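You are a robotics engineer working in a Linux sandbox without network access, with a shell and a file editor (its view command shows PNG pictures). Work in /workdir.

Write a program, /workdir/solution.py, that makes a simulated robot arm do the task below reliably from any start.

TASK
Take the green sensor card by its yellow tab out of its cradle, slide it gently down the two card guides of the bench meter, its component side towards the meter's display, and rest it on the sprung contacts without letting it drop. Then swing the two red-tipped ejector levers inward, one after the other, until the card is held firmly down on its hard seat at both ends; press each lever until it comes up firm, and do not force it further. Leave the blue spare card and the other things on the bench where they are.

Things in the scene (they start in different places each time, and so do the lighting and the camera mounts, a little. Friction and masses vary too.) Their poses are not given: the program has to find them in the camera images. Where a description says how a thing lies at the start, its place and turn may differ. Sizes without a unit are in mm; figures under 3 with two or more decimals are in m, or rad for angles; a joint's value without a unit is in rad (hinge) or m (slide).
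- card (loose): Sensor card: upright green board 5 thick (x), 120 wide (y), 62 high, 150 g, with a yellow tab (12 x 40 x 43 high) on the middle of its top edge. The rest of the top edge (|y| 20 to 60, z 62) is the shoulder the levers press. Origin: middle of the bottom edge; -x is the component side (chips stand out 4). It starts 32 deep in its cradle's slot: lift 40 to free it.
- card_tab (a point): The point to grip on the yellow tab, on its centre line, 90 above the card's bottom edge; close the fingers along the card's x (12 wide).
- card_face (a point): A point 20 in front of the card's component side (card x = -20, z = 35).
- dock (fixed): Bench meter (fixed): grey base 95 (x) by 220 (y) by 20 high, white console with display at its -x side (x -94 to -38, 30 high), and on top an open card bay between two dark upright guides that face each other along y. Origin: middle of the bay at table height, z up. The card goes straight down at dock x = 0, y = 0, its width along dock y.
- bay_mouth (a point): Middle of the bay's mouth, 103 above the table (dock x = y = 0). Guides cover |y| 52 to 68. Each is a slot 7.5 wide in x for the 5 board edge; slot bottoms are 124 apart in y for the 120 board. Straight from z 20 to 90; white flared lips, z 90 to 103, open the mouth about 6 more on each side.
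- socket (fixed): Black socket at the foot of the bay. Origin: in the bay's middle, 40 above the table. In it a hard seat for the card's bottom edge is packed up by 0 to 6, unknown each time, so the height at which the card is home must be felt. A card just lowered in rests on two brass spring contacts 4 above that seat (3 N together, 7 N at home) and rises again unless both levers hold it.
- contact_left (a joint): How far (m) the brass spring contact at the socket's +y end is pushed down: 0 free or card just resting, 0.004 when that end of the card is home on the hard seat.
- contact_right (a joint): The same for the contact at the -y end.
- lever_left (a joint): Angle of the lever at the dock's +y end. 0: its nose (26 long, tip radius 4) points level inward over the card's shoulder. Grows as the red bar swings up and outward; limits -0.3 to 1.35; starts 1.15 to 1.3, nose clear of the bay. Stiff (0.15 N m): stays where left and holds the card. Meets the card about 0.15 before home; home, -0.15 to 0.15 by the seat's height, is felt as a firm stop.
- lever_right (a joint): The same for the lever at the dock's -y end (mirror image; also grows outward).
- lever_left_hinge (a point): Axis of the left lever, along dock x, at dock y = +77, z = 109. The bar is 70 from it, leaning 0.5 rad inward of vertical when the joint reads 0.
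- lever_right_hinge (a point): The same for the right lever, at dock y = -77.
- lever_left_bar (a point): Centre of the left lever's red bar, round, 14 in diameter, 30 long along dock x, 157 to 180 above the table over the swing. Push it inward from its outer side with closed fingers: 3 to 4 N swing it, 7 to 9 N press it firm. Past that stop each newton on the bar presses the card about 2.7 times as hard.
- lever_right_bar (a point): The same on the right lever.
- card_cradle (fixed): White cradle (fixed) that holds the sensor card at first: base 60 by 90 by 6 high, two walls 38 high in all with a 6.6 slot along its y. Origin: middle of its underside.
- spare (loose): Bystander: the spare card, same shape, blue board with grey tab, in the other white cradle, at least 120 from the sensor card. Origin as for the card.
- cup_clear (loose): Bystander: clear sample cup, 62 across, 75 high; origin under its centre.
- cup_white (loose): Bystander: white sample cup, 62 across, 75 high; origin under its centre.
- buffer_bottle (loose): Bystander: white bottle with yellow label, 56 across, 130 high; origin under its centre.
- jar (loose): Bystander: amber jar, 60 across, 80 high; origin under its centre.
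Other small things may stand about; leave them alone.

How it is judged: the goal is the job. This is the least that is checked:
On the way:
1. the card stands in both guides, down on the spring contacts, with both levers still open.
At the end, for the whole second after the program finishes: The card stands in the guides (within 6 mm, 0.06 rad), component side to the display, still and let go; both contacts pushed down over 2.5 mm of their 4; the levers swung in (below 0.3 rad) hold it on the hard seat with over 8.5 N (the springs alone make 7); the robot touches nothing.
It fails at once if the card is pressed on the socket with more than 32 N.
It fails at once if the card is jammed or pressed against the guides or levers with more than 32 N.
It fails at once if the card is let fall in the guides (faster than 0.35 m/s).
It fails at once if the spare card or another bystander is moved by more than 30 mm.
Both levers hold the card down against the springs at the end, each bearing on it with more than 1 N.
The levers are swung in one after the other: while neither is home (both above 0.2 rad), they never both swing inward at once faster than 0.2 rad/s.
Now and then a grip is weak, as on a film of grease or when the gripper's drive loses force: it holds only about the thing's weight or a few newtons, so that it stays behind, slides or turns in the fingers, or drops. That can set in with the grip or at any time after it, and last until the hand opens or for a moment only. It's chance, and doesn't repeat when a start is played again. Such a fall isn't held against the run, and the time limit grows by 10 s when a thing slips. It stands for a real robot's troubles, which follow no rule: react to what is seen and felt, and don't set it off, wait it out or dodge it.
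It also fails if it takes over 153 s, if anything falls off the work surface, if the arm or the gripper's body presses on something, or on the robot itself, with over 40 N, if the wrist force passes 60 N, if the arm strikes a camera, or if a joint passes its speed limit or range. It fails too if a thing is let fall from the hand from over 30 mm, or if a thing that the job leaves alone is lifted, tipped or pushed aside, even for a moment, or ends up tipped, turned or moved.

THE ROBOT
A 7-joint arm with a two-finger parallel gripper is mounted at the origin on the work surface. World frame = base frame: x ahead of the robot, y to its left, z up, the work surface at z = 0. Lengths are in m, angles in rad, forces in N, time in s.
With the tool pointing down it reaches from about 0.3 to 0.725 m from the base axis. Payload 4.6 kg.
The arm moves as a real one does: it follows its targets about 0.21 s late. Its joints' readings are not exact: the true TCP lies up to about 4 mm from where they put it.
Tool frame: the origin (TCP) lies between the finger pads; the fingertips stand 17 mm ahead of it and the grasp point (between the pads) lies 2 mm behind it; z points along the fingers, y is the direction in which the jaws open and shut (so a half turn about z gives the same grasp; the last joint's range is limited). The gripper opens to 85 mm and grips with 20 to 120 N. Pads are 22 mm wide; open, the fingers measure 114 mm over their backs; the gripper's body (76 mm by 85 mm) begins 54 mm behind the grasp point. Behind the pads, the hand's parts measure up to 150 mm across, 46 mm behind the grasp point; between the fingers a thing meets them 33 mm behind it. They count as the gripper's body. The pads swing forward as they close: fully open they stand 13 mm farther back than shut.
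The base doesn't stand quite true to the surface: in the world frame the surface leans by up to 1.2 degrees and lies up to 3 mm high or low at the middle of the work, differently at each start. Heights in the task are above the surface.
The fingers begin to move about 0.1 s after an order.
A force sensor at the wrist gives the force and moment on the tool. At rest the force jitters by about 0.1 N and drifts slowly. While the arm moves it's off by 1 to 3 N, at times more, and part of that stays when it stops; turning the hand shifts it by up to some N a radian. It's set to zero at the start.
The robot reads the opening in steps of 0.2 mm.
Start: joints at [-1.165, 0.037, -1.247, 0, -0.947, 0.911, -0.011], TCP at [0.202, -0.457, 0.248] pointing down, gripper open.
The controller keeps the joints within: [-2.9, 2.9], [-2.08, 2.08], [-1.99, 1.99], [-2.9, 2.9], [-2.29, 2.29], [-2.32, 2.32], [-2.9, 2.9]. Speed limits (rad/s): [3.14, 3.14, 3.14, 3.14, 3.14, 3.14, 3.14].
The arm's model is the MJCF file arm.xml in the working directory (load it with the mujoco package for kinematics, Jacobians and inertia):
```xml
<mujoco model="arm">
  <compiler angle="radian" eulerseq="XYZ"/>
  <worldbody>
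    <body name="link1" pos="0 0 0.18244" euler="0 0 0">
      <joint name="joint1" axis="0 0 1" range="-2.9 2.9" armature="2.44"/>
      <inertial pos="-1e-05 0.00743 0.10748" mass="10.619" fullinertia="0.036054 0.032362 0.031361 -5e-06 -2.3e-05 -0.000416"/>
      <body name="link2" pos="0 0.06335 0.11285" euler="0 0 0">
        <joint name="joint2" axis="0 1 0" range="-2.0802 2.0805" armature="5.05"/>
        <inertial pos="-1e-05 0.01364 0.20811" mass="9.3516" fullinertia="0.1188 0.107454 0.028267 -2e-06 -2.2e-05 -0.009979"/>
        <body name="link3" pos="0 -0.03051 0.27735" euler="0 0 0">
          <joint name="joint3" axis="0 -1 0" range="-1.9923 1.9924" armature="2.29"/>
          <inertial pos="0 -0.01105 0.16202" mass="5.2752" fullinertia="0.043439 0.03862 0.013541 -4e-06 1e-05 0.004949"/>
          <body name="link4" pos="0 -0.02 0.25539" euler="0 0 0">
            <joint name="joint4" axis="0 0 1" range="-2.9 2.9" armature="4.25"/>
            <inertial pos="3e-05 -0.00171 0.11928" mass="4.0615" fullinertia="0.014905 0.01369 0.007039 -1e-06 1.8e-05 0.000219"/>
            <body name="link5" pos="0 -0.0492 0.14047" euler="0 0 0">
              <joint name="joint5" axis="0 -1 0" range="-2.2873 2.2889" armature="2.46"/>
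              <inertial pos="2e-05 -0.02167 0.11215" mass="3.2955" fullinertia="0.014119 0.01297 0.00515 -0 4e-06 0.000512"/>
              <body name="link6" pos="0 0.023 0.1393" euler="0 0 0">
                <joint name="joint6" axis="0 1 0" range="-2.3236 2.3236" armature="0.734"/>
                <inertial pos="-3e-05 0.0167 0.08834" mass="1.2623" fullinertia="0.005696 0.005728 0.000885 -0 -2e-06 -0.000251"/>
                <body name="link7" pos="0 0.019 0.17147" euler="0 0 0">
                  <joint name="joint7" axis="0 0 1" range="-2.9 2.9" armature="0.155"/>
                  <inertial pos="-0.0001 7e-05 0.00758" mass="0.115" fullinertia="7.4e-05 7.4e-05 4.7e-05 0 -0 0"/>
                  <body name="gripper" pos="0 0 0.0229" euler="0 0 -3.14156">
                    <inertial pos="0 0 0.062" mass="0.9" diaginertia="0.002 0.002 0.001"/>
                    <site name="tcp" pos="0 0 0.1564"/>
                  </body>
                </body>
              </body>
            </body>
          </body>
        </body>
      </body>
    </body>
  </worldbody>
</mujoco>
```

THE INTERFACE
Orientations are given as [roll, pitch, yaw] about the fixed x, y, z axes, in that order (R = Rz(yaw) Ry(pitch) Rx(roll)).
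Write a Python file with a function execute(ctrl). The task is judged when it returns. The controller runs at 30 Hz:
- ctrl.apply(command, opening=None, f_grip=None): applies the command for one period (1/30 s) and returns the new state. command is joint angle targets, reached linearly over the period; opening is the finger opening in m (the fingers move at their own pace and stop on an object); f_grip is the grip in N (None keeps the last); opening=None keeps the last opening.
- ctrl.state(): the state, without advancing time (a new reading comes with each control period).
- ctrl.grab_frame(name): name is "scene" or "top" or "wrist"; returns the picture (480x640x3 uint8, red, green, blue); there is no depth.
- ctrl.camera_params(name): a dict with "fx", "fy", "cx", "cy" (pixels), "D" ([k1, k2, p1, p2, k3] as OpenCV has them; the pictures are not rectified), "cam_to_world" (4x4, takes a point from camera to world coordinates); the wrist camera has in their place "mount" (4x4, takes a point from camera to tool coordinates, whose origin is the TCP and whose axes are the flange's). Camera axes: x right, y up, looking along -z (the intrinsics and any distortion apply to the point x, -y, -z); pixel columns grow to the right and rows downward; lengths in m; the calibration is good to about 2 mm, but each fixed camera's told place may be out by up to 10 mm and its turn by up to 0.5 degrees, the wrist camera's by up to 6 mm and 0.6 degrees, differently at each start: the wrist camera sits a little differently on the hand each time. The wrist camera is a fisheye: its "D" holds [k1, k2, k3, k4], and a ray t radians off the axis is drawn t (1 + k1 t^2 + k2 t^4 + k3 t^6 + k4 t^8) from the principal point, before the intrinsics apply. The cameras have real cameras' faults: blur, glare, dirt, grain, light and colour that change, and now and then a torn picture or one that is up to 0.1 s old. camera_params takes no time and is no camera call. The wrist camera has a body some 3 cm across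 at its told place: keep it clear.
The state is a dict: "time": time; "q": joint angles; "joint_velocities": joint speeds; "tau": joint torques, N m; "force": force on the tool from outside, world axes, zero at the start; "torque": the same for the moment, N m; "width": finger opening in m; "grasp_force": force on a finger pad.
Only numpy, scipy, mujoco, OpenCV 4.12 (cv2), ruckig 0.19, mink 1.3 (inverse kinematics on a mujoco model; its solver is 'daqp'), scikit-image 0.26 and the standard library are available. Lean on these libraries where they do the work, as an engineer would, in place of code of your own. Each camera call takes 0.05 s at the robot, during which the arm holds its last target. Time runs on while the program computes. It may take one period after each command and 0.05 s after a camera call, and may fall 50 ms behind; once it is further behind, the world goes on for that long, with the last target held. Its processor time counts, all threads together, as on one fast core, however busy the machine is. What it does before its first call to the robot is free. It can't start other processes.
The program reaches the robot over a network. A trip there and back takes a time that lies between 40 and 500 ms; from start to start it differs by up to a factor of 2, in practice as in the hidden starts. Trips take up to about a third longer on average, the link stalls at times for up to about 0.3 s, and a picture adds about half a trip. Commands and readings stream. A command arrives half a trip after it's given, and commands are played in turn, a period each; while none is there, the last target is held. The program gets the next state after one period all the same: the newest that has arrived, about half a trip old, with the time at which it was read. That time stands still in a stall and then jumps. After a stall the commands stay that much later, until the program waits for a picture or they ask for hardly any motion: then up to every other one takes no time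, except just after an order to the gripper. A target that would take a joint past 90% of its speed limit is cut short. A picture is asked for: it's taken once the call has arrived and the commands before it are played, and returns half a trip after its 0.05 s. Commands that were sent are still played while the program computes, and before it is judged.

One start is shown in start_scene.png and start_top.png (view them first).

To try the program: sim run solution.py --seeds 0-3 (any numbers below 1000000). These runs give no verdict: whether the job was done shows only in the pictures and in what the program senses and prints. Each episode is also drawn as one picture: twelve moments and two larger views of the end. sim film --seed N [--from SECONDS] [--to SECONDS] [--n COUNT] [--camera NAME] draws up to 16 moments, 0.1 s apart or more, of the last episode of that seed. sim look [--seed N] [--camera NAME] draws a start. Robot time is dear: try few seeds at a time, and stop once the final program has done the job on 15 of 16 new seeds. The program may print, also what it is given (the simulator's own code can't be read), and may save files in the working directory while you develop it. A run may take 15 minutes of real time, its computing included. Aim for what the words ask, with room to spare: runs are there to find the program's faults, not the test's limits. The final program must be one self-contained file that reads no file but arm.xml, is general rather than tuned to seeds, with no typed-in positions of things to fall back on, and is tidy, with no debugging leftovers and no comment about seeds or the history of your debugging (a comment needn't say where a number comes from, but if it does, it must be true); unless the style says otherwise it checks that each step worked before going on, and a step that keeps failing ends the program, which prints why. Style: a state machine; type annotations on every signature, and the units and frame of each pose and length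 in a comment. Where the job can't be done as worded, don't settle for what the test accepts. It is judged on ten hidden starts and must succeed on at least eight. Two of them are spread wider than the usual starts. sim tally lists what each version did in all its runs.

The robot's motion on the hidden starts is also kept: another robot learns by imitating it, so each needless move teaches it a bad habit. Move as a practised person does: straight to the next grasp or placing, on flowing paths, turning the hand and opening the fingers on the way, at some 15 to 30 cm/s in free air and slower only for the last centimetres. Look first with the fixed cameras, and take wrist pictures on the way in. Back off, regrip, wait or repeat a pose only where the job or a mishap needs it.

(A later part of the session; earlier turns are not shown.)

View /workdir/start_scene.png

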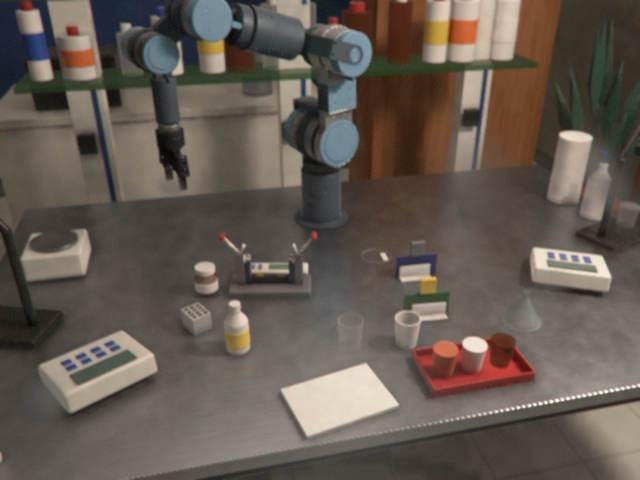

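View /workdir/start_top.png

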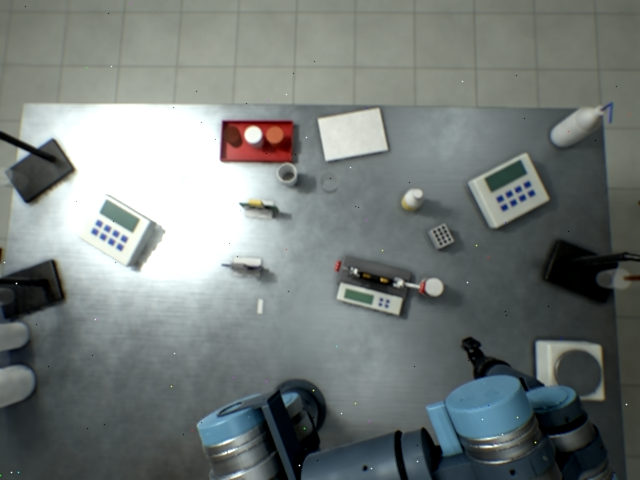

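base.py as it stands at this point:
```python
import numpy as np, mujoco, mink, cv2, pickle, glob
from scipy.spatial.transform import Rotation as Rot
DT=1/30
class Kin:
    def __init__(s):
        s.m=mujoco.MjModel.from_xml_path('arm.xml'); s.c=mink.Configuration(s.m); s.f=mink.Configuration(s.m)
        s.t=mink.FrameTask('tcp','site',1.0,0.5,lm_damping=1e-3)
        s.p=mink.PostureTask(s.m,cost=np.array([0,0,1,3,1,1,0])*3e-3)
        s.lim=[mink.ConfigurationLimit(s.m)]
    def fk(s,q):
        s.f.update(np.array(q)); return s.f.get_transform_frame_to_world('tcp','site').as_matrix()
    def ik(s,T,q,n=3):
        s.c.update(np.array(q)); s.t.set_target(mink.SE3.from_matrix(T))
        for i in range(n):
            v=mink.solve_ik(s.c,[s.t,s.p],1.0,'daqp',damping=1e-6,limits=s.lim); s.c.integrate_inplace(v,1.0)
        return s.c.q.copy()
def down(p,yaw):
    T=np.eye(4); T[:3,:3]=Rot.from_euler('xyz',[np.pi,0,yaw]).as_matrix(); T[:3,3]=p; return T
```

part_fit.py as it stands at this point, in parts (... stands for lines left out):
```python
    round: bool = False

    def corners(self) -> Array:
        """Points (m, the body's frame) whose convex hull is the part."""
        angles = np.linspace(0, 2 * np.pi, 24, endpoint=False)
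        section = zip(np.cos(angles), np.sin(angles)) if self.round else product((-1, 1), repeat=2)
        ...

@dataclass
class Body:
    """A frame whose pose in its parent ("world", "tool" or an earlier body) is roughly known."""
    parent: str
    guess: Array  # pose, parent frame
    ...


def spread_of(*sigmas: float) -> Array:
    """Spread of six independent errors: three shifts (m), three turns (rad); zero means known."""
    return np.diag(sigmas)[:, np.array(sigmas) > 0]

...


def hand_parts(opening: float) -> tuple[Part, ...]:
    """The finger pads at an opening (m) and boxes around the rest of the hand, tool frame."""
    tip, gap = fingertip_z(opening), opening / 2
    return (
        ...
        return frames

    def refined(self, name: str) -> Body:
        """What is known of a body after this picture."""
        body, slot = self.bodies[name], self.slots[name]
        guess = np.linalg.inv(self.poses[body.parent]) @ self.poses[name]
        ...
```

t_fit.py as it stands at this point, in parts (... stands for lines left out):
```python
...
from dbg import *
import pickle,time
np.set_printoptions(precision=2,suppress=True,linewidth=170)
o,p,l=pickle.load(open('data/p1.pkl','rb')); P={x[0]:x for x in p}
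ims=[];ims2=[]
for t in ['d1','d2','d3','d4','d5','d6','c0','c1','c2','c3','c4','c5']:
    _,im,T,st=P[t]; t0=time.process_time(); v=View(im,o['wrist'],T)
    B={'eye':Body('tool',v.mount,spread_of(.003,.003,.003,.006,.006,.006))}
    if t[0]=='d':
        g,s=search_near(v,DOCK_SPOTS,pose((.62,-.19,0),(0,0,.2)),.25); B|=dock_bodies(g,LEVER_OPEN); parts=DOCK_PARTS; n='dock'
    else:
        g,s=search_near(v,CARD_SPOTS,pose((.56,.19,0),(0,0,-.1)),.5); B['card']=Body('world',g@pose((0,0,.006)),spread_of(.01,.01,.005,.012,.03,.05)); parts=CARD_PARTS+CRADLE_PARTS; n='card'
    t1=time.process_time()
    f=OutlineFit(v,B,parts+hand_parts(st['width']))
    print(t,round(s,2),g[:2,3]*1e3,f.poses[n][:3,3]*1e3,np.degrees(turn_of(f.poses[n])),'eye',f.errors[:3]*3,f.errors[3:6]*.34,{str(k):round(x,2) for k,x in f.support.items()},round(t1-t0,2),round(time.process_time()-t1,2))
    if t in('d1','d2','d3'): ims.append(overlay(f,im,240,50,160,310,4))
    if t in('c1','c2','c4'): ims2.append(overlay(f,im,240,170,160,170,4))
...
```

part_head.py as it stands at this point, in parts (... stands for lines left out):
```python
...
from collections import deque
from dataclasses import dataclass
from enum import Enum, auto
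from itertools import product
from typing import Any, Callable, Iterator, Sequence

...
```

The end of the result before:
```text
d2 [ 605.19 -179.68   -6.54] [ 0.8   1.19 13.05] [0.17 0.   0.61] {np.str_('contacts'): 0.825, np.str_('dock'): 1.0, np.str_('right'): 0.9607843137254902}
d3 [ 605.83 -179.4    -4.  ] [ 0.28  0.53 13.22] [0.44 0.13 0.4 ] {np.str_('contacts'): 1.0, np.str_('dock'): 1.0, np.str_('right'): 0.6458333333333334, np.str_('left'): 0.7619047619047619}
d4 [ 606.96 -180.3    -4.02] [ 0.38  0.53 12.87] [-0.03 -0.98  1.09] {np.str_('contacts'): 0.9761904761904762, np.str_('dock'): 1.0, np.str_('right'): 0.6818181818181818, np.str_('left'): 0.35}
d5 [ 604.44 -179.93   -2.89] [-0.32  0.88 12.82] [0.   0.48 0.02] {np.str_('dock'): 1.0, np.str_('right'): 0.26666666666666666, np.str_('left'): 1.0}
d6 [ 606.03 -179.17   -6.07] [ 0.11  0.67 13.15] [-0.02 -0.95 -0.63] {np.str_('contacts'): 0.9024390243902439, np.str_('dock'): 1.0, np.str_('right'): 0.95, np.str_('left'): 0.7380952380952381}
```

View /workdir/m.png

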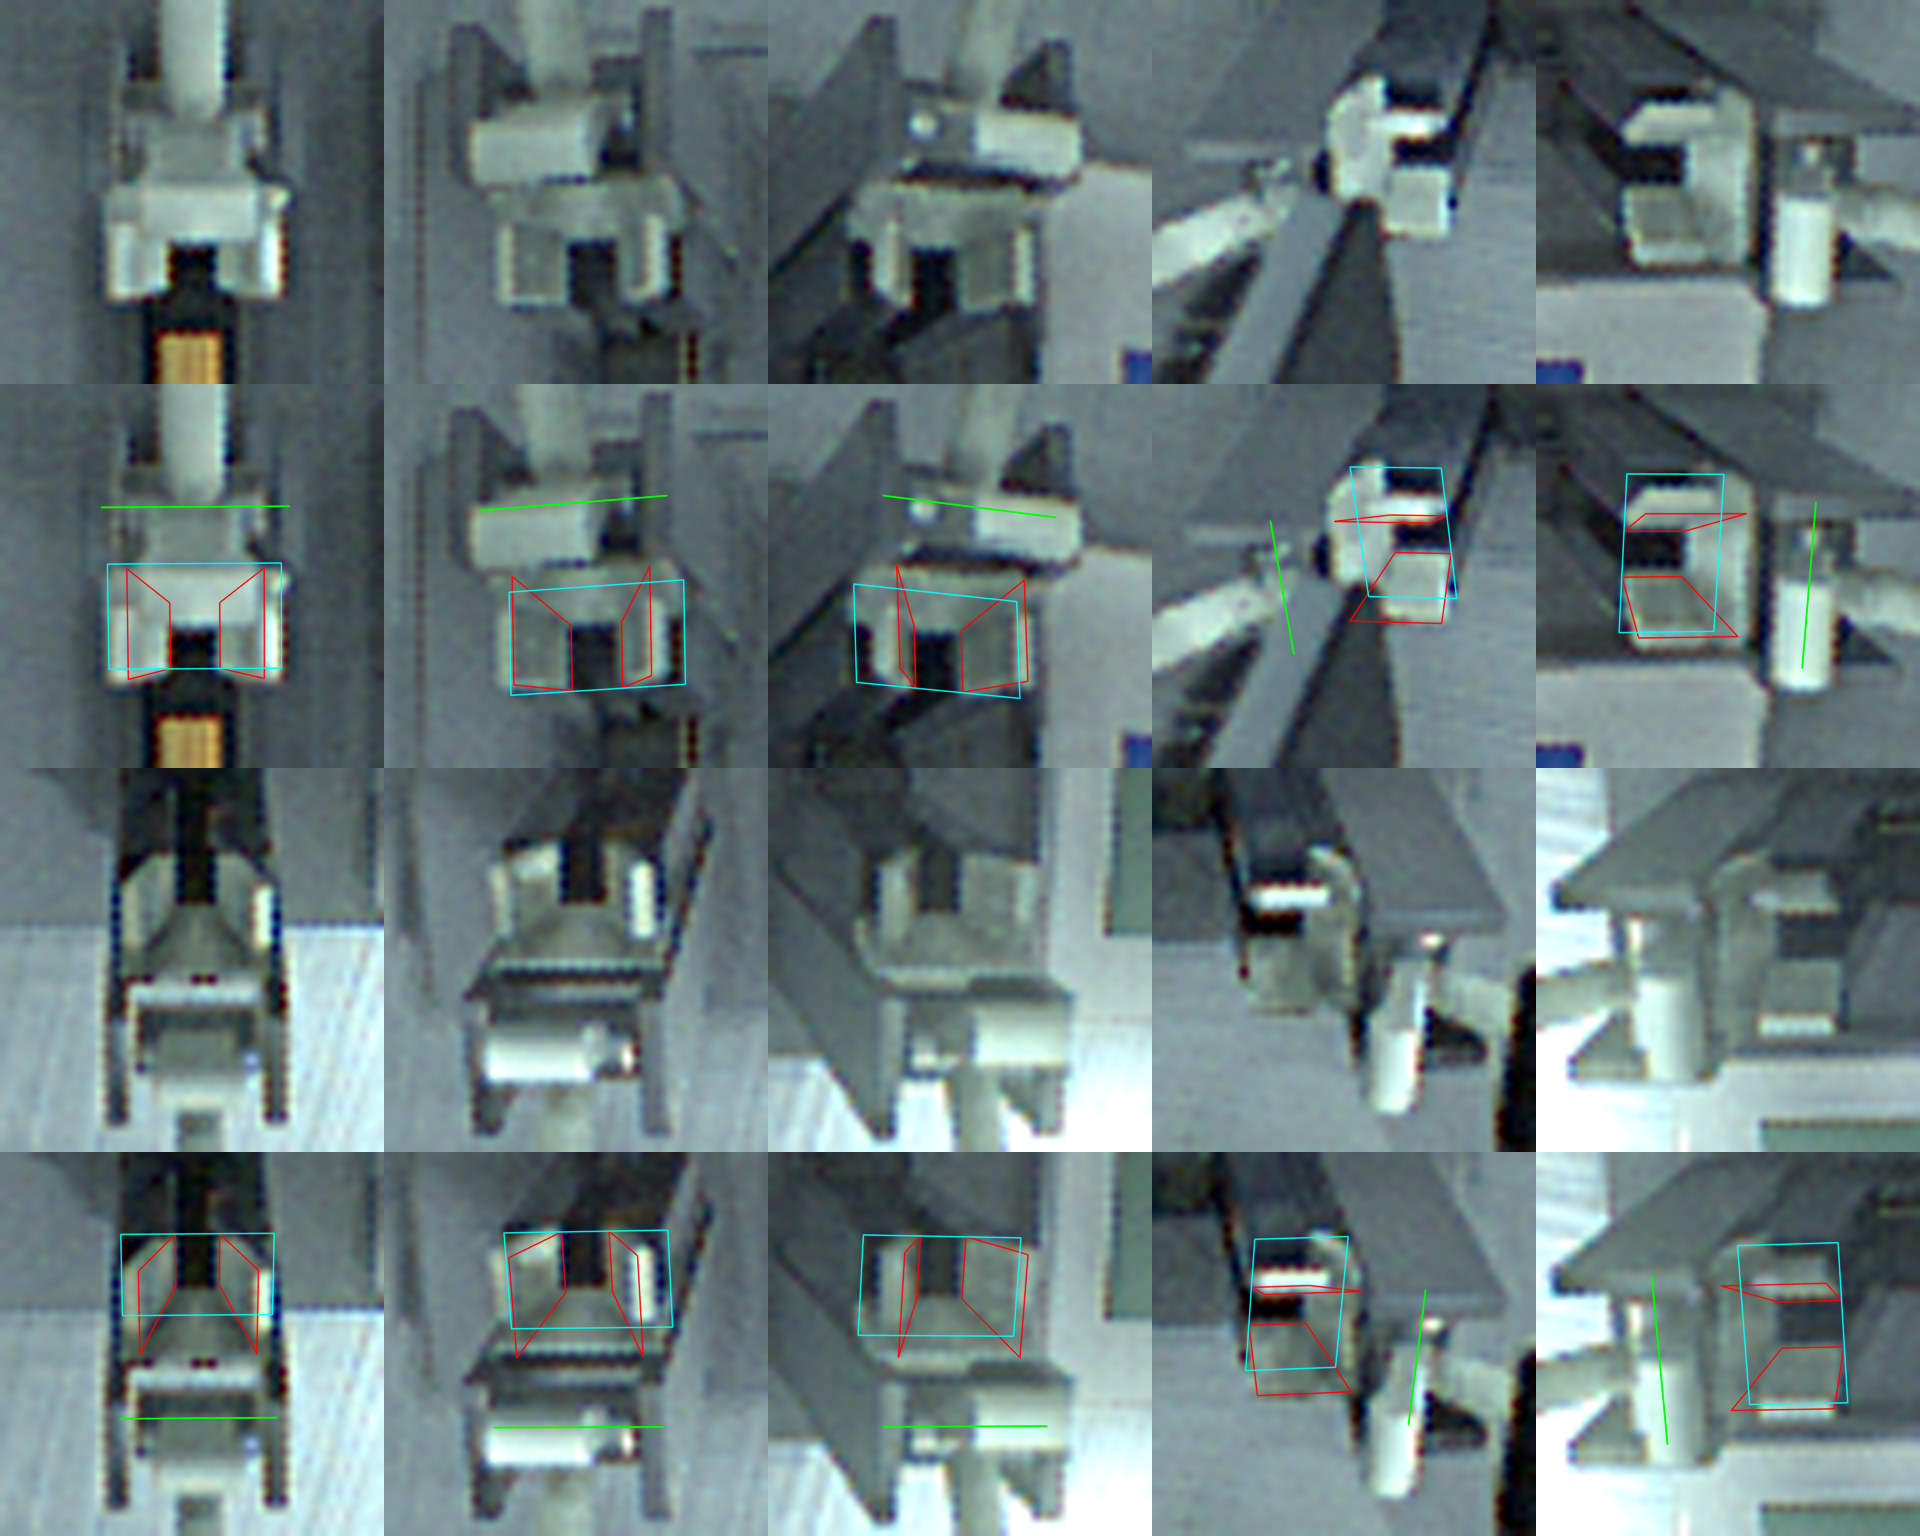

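```bash
cd /workdir; cat > part_fit.py <<'E'

# ------------------------------------------------------------------ fine fit to outlines

@dataclass(frozen=True)
class Part:
    """A box, or a cylinder along its x, fixed to a body. With no tint it only hides other parts."""
    body: str
    centre: Vector  # m, the body's frame
    half: Vector  # m, half sizes
    tint: Tint | None
    round: bool = False
    tilt: float = 0.0  # rad about the body's y

    @cached_property
    def frame(self) -> Array:
        """The part's pose, the body's frame."""
        return pose(self.centre, (0, self.tilt, 0))

    @cached_property
    def corners(self) -> Array:
        """Points (m, the body's frame) whose convex hull is the part."""
        angles = np.linspace(0, 2 * np.pi, 24, endpoint=False)
        section = zip(np.cos(angles), np.sin(angles)) if self.round else product((-1, 1), repeat=2)
        return carry(self.frame, np.array([(x, y, z) for y, z in section for x in (-1, 1)]) * self.half)

    def hides(self, eye: Array, points: Array) -> Array:
        """Whether the part hides each point (m, camera frame) from a camera at pose `eye`, the body's frame."""
        local = np.linalg.solve(self.frame, eye)
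        rays = points @ local[:3, :3].T + 1e-12
        half = np.asarray(self.half) + 0.0005
        low, high = (-half - local[:3, 3]) / rays, (half - local[:3, 3]) / rays
        enter, leave = np.minimum(low, high).max(axis=1), np.maximum(low, high).min(axis=1)
        return (enter < leave) & (enter > 0) & (enter < 0.985)


@dataclass(frozen=True)
class Body:
    """A frame whose pose in its parent ("world", "tool" or an earlier body) is roughly known."""
    parent: str
    guess: Array  # pose, the parent's frame
    spread: Array  # 6 x n: one-sigma shifts (m) and turns (rad) in the body's own frame


@dataclass
class Outline:
    """The visible outline of one body, as points with the picture's edges found next to them."""
    points: Array  # m, the body's frame
    tints: Array
    pixels: Array  # where the points are, or where their edges were found
    normals: Array  # outward unit vectors in the picture
    found: Array  # whether each point has an edge


def spread_of(*sigmas: float) -> Array:
    """Spread of six independent errors: three shifts (m), three turns (rad); zero means known."""
    return np.diag(sigmas)[:, np.array(sigmas) > 0]


CARD_PARTS = (
    Part("card", (0, 0, 0.0835), (0.006, 0.020, 0.0215), YELLOW),  # tab
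    Part("card", (0, 0, 0.031), (0.0025, 0.060, 0.031), GREEN),  # board
)
CRADLE_PARTS = (
    Part("card", (0, 0, -0.003), (0.030, 0.045, 0.003), None),
    Part("card", (0, 0, 0.016), (0.010, 0.045, 0.016), None),
)
DOCK_PARTS = (
    Part("dock", (-0.068, 0.035, 0.031), (0.015, 0.045, 0), DARK),  # display
    *(Part("dock", (x, y, 0.031), (0.005, 0.005, 0), DARK)  # buttons
      for x in (-0.060, -0.075) for y in (-0.035, -0.055)),
    *(Part("dock", (side * 0.0081, y, 0.0959), (0.0015, 0.006, 0.0072), LIGHT, tilt=side * 0.43)  # lips
      for side in (1, -1) for y in (-0.058, 0.058)),
    *(Part("dock", (0, y, 0.110), (0.014, 0.013, 0.012), None) for y in (-0.074, 0.074)),  # hinges
    *(Part("dock", (0, y, 0.054), (0.013, 0.018, 0.034), None) for y in (-0.070, 0.070)),  # guides
    Part("dock", (-0.010, 0, 0.054), (0.002, 0.052, 0.034), None),  # back wall of the bay
    *(Part("contacts", (0, y, 0), (0.005, 0.010, 0), YELLOW) for y in (-0.028, 0.028)),
    *(Part(lever, (0, -NOSE_ARM, 0), (0.008, NOSE_RADIUS, NOSE_RADIUS), None) for lever in ("left", "right")),
    *(Part(lever, (0, -BAR_ARM * np.sin(BAR_LEAN), BAR_ARM * np.cos(BAR_LEAN)),
           (0.015, BAR_RADIUS, BAR_RADIUS), RED, round=True) for lever in ("left", "right")),
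)


def hand_parts(opening: float) -> tuple[Part, ...]:
    """The finger pads at an opening (m) and boxes around the rest of the hand, tool frame."""
    tip, gap = fingertip_z(opening), opening / 2
    return (
        *(Part("tool", (0, side * (gap + 0.00375), tip - 0.01875), (PAD_HALF_WIDTH, 0.00375, 0.01875), DARK)
          for side in (1, -1)),
        *(Part("tool", (0, side * (gap + 0.034), tip - 0.062), (0.016, 0.030, 0.032), None)
          for side in (1, -1)),
        Part("tool", (0, 0, -0.100), (0.018, 0.045, 0.050), None),
    )


def dock_bodies(dock: Body, lever_angle: float) -> dict[str, Body]:
    """The dock with its moving parts, both levers being near an angle (rad)."""
    swing = spread_of(0, 0, 0, 0.06, 0, 0)
    hinge = pose((0, HINGE_Y, HINGE_Z), (-lever_angle, 0, 0))
    return {
        "dock": dock,
        "contacts": Body("dock", pose((0, 0, CONTACT_Z)), spread_of(0, 0, 0.002, 0, 0, 0)),
        "left": Body("dock", hinge, swing),
        "right": Body("dock", pose(turn=(0, 0, np.pi)) @ hinge, swing),
    }


class OutlineFit:
    """Moves bodies, the camera ("eye") among them, until their outlines lie on a picture's edges."""

    NOISE = 0.5  # pixels, of one edge point
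    SPACING = 1.5  # pixels between edge points
    REACHES = (3.0, 3.0, 2.0, 1.5)  # pixels within which edges are sought, round by round

    def __init__(self, view: View, bodies: dict[str, Body], parts: Sequence[Part], slide: int = 10) -> None:
        """Each body's outline may be `slide` pixels from where its guess puts it."""
        self.view, self.bodies, self.parts = view, bodies, parts
        sizes = [body.spread.shape[1] for body in bodies.values()]
        self.slots = {name: slice(end - size, end) for name, size, end in zip(bodies, sizes, np.cumsum(sizes))}
        self.errors = np.zeros(sum(sizes))  # how far the bodies are from their guesses, in sigmas
        for turn, reach in enumerate(self.REACHES):
            self.outlines = self.trace(self.frames(self.errors))
            for outline in self.outlines.values():
                if turn == 0:
                    self.slide(outline, slide)
                self.snap(outline, reach)
            found = np.concatenate([outline.found for outline in self.outlines.values()])
            weights = found * 1.0
            for _ in range(3):
                solution = least_squares(lambda errors: np.r_[weights * self.misfit(errors) / self.NOISE, errors],
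                                         self.errors, method="lm", x_scale=1.0, ftol=1e-2)
                self.errors = solution.x
                weights = found / (1 + (self.misfit(self.errors) / (0.6 * reach)) ** 2)
        self.covariance = np.linalg.inv(solution.jac.T @ solution.jac)
        self.poses = self.frames(self.errors)  # world frame
        on_edge = found & (abs(self.misfit(self.errors)) < 0.8)
        owners = np.repeat(list(self.outlines), [len(outline.found) for outline in self.outlines.values()])
        self.support = dict.fromkeys(self.poses, 0.0)  # share of each outline that lies on edges
        self.support.update({name: float(on_edge[owners == name].mean()) for name in self.outlines})

    def frames(self, errors: Array) -> dict[str, Array]:
        """Pose (world frame) of every body."""
        frames = {"world": np.eye(4), "tool": self.view.holder}
        for name, body in self.bodies.items():
            shift = body.spread @ errors[self.slots[name]]
            frames[name] = frames[body.parent] @ body.guess @ pose(shift[:3], shift[3:])
        return frames

    def refined(self, name: str) -> Body:
        """What is known of a body after this picture."""
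        body, slot = self.bodies[name], self.slots[name]
        guess = np.linalg.solve(self.poses[body.parent], self.poses[name])
        return Body(body.parent, guess, body.spread @ np.linalg.cholesky(self.covariance[slot, slot]))

    def misfit(self, errors: Array) -> Array:
        """Distance (pixels) of every outline point from its edge."""
        frames = self.frames(errors)
        to_eye = np.linalg.inv(frames["eye"])
        outlines = self.outlines.values()
        seen = np.vstack([carry(to_eye @ frames[name], outline.points) for name, outline in self.outlines.items()])
        gaps = self.view.project(seen) - np.vstack([outline.pixels for outline in outlines])
        return np.einsum("ij,ij->i", gaps, np.vstack([outline.normals for outline in outlines]))

    def trace(self, frames: dict[str, Array]) -> dict[str, Outline]:
        """The outlines that the camera should see with the bodies at these poses (world frame)."""
        eyes = {name: np.linalg.solve(frame, frames["eye"]) for name, frame in frames.items()}
        pieces: dict[str, list[tuple[Array, ...]]] = {}
        for part in (part for part in self.parts if part.tint is not None):
            to_eye = np.linalg.inv(eyes[part.body])
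            seen = carry(to_eye, part.corners)
            flat = (seen[:, :2] / np.maximum(seen[:, 2:], 1e-3)).astype(np.float32)
            order = cv2.convexHull(flat, returnPoints=False).ravel()
            ring = part.corners[np.r_[order, order[0]]]
            steps = np.diff(self.view.project(carry(to_eye, ring)), axis=0)
            run = np.r_[0, np.cumsum(np.linalg.norm(steps, axis=1))]
            stations = np.arange(self.SPACING / 2, run[-1], self.SPACING)
            points, ahead = (np.stack([np.interp(stations + lead, run, axis) for axis in ring.T], -1)
                             for lead in (0, 0.05))
            seen = carry(to_eye, points)
            pixels = self.view.project(seen)
            along = self.view.project(carry(to_eye, ahead)) - pixels
            normals = along[:, ::-1] * (1, -1) / (np.linalg.norm(along, axis=1, keepdims=True) + 1e-12)
            visible = (seen[:, 2] > 0.01) & np.all((pixels > 8) & (pixels < (632, 472)), axis=1)
            for other in self.parts:
                if other is not part and (other.tint is None or other.tint != LIGHT):
                    visible &= ~other.hides(eyes[other.body], seen)
            if visible.any():
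                columns = points, np.tile(part.tint, (len(points), 1)), pixels, normals, visible
                pieces.setdefault(part.body, []).append(tuple(column[visible] for column in columns))
        return {name: Outline(*map(np.concatenate, zip(*rows))) for name, rows in pieces.items()}

    def tint_at(self, outline: Outline, offsets: Array) -> Array:
        """Each point's own tint in the picture at offsets (points x n x 2 pixels) from it."""
        return np.einsum("pnc,pc->pn", self.view.read(self.view.rgb, outline.pixels[:, None] + offsets), outline.tints)

    def slide(self, outline: Outline, reach: int) -> None:
        """Shift an outline as a whole to where it is most sharply bounded, within `reach` pixels."""
        shifts = np.mgrid[-reach:reach + 1, -reach:reach + 1].reshape(2, -1).T
        inside, outside = (self.tint_at(outline, shifts + side * outline.normals[:, None]) for side in (-1, 1))
        sharpness = np.tanh((inside - outside) / 25).mean(axis=0)
        outline.pixels = outline.pixels + shifts[np.argmax(sharpness - 0.002 * np.hypot(*shifts.T))]

    def snap(self, outline: Outline, reach: float) -> None:
        """Move each point along its normal to the steepest fall of its tint within `reach` pixels."""
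        step = 0.25  # pixels
        offsets = np.arange(-reach - 2, reach + 2.01, step)
        across = offsets[:, None] * outline.normals[:, None]
        sideways = 0.7 * outline.normals[:, None, ::-1] * (1, -1)
        profile = sum(self.tint_at(outline, across + k * sideways) for k in (-1, 0, 1)) / 3
        fall = -gaussian_filter1d(profile, 0.6 / step, axis=1, order=1) / step  # grey levels a pixel
        peaks = fall * (fall == maximum_filter(fall, (1, 3))) * (abs(offsets) <= reach)
        best = np.argmax(peaks * np.exp(-0.5 * (offsets / reach) ** 2), axis=1).clip(1, len(offsets) - 2)
        rows = np.arange(len(best))
        before, top, after = (fall[rows, best + k] for k in (-1, 0, 1))
        shift = offsets[best] + 0.5 * step * (after - before) / np.maximum(2 * top - before - after, 1e-6)
        outline.found = peaks[rows, best] > 2.5
        outline.pixels = outline.pixels + np.where(outline.found, shift, 0)[:, None] * outline.normals

E
sed -i 's/^from itertools import product/from functools import cached_property\nfrom itertools import product/' part_head.py
cat part_head.py part_vis.py part_fit.py > vis.py
cat > dbg.py <<'E'
import cv2,numpy as np
def overlay(f,im,x,y,w,h,s=5,gain=1.5):
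    o=cv2.resize(cv2.convertScaleAbs(im[y:y+h,x:x+w,::-1],alpha=gain),None,fx=s,fy=s,interpolation=cv2.INTER_CUBIC)
    for n,O in f.outlines.items():
        T=np.linalg.inv(f.poses['eye'])@f.poses[n]; px=f.view.project(O.points@T[:3,:3].T+T[:3,3])
        for p,e,a,nr in zip(px,O.pixels,O.found,O.normals):
            c=lambda u:tuple((((u-[x,y]+.5)*s-.5)*16).round().astype(int))
            cv2.circle(o,c(p),16,(0,255,0) if a and abs((p-e)@nr)<.8 else (0,0,255),-1,cv2.LINE_AA,4)
    return o
E
sed -i "s/B|=dock_bodies(g,LEVER_OPEN)/B|=dock_bodies(Body('world',g,spread_of(.01,.01,.005,.012,.012,.05)),LEVER_OPEN)/; s/for k,x in f.support.items()/for k,x in f.support.items() if x/" t_fit.py; python t_fit.py
cat > plot.py <<'E'
import cv2,numpy as np
def plot(panels,fn,w=1800,h=260):
    out=[]; cols=[(0,0,220),(0,150,0),(220,0,0),(0,0,0),(200,0,200),(0,160,200)]
    for name,x,Y in panels:
        Y=np.asarray(Y,float).reshape(len(x),-1); x=np.asarray(x,float); im=np.full((h,w,3),255,np.uint8); lo,hi=np.nanmin(Y),np.nanmax(Y)+1e-9
        X=lambda v:(60+(v-x.min())/(np.ptp(x)+1e-9)*(w-70)); F=lambda v:(h-20-(v-lo)/(hi-lo)*(h-35))
        def ticks(a,b,n):
            s=10**np.floor(np.log10((b-a)/n+1e-12)); s*=min([k for k in(1,2,5,10) if (b-a)/(s*k)<=n] or [10]); return np.arange(np.ceil(a/s)*s,b,s)
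        for v in ticks(lo,hi,8): cv2.line(im,(60,int(F(v))),(w,int(F(v))),(220,)*3); cv2.putText(im,f'{v:.4g}',(2,int(F(v))+4),0,.4,(0,0,0))
        for v in ticks(x.min(),x.max(),30): cv2.line(im,(int(X(v)),0),(int(X(v)),h-20),(220,)*3); cv2.putText(im,f'{v:.4g}',(int(X(v))-8,h-5),0,.4,(0,0,0))
        for k in range(Y.shape[1]): cv2.polylines(im,[np.c_[X(x),F(Y[:,k])].astype(np.int32)],False,cols[k%6],1,cv2.LINE_AA)
        cv2.putText(im,name,(70,14),0,.5,(0,0,0)); out.append(im)
    cv2.imwrite(fn,np.vstack(out))
E
python -c "
from base import *; from plot import plot
o,p,l=pickle.load(open('data/p1.pkl','rb')); k=Kin()
t=np.array([x[2]['time'] for x in l]); X=np.array([k.fk(x[2]['q'])[:3,3] for x in l]); C=np.array([x[0][:3,3] for x in l])
plot([('pos',t,np.c_[X,C]),('F',t,[x[2]['force'] for x in l]),('M',t,[x[2]['torque'] for x in l]),('q7',t,[x[2]['q'][6] for x in l]),('w',t,[x[2]['width'] for x in l])],'m2.png')
for x in p: 
  i=np.searchsorted(t,x[3]['time'])-1; print(x[0],round(x[3]['time']-t[i],2),((x[2][:3,3]-C[i])*1e3).round(2),np.abs(x[3]['joint_velocities']).max().round(3))
"
```

View /workdir/m.png

View /workdir/m2.png

```text
d1 0.84 [ 611.  -173.5] [ 606.67 -179.94   -6.04] [ 0.2   0.87 13.28] eye [ 4.55 -2.85  0.92] [ 0.35 -0.03  0.14] {'tool': 0.76, 'dock': 1.0, 'contacts': 1.0, 'left': 0.82, 'right': 1.0} 0.04 0.17
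d2 0.7 [ 612.5 -178. ] [ 605.5  -180.69   -6.22] [ 0.18  1.08 13.05] eye [ 4.44 -2.96  0.83] [0.4  0.02 0.29] {'tool': 0.82, 'dock': 0.99, 'contacts': 0.83, 'right': 0.97} 0.05 0.17
d3 0.84 [ 609.5 -173.5] [ 605.67 -180.28   -5.29] [ 0.14  1.26 13.13] eye [ 4.65 -2.96  0.78] [ 0.41 -0.05  0.29] {'tool': 0.78, 'dock': 1.0, 'contacts': 1.0, 'left': 0.83, 'right': 0.86} 0.04 0.17
d4 0.62 [ 614.  -173.5] [ 607.04 -180.17   -4.67] [ 0.09  0.89 13.3 ] eye [ 4.46 -2.42  1.1 ] [ 0.34 -0.01  0.12] {'tool': 0.59, 'dock': 0.98, 'contacts': 1.0, 'left': 0.67, 'right': 0.84} 0.04 0.2
d5 0.85 [ 606.5 -181. ] [ 607.26 -178.76   -2.05] [-0.27  0.46 13.05] eye [ 3.61 -2.34  1.12] [-0.12  0.24  0.03] {'tool': 0.62, 'dock': 0.94, 'left': 1.0, 'right': 1.0} 0.04 0.16
d6 0.78 [ 603.5 -173.5] [ 607.62 -179.27   -4.88] [-0.05  0.64 13.19] eye [ 3.91 -2.76  0.91] [0.45 0.21 0.33] {'tool': 0.77, 'dock': 0.99, 'contacts': 0.98, 'left': 0.66, 'right': 0.93} 0.04 0.18
c0 0.7 [555.5 212.5] [550.5  210.37  -9.16] [ 0.89  1.65 -9.12] eye [ 3.91 -2.7   0.79] [ 0.31  0.1  -0.07] {'tool': 0.64, 'card': 0.91} 0.02 0.07
c1 0.63 [555.5 202. ] [550.5  202.44  -2.54] [-0.06  0.78 -9.34] eye [ 3.99 -2.22  1.12] [-0.02  0.13  0.06] {'tool': 0.5, 'card': 0.94} 0.02 0.08
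c2 0.61 [555.5 209.5] [547.88 202.09  -5.52] [-0.23  1.27 -9.45] eye [ 4.01 -3.4   1.05] [0.23 0.18 0.3 ] {'tool': 0.8, 'card': 0.93} 0.02 0.07
c3 0.57 [554.  206.5] [547.31 201.28  -2.43] [ 0.22  1.06 -9.59] eye [ 4.14 -2.8   1.15] [0.34 0.12 0.16] {'tool': 0.71, 'card': 0.97} 0.02 0.08
c4 0.61 [554.  206.5] [547.26 201.11  -3.29] [-0.04  0.95 -9.77] eye [ 4.18 -3.05  1.78] [0.32 0.12 0.24] {'tool': 0.81, 'card': 0.98} 0.02 0.07
c5 0.6 [554.  206.5] [546.82 200.23  -1.15] [ 0.08  1.09 -9.71] eye [ 3.7  -3.92 -0.51] [0.17 0.25 0.2 ] {'tool': 0.85, 'card': 0.97} 0.02 0.08
start 0.74 [ 0.   -0.01  0.06] 0.002
d0 0.75 [-0.07 -0.01 -0.02] 0.002
d1 0.81 [-0.07 -0.02 -0.  ] 0.003
d2 0.78 [ 0.01 -0.04  0.08] 0.002
d3 0.76 [ 0.03 -0.09 -0.04] 0.002
d4 0.78 [-0.17 -0.14  0.05] 0.005
d5 0.79 [ 0.01 -0.   -0.  ] 0.001
d6 0.73 [-0.03 -0.03 -0.01] 0.002
c0 0.81 [0.01 0.01 0.01] 0.003
c1 0.63 [-0.17 -0.16  0.07] 0.005
c2 0.73 [-0.01  0.03  0.  ] 0.001
c3 0.84 [-0.05  0.04  0.02] 0.002
c4 0.87 [ 0.01 -0.03  0.  ] 0.003
c5 0.78 [ 0.01 -0.03  0.01] 0.002
c6 0.7 [ 0.01 -0.03 -0.  ] 0.002
```

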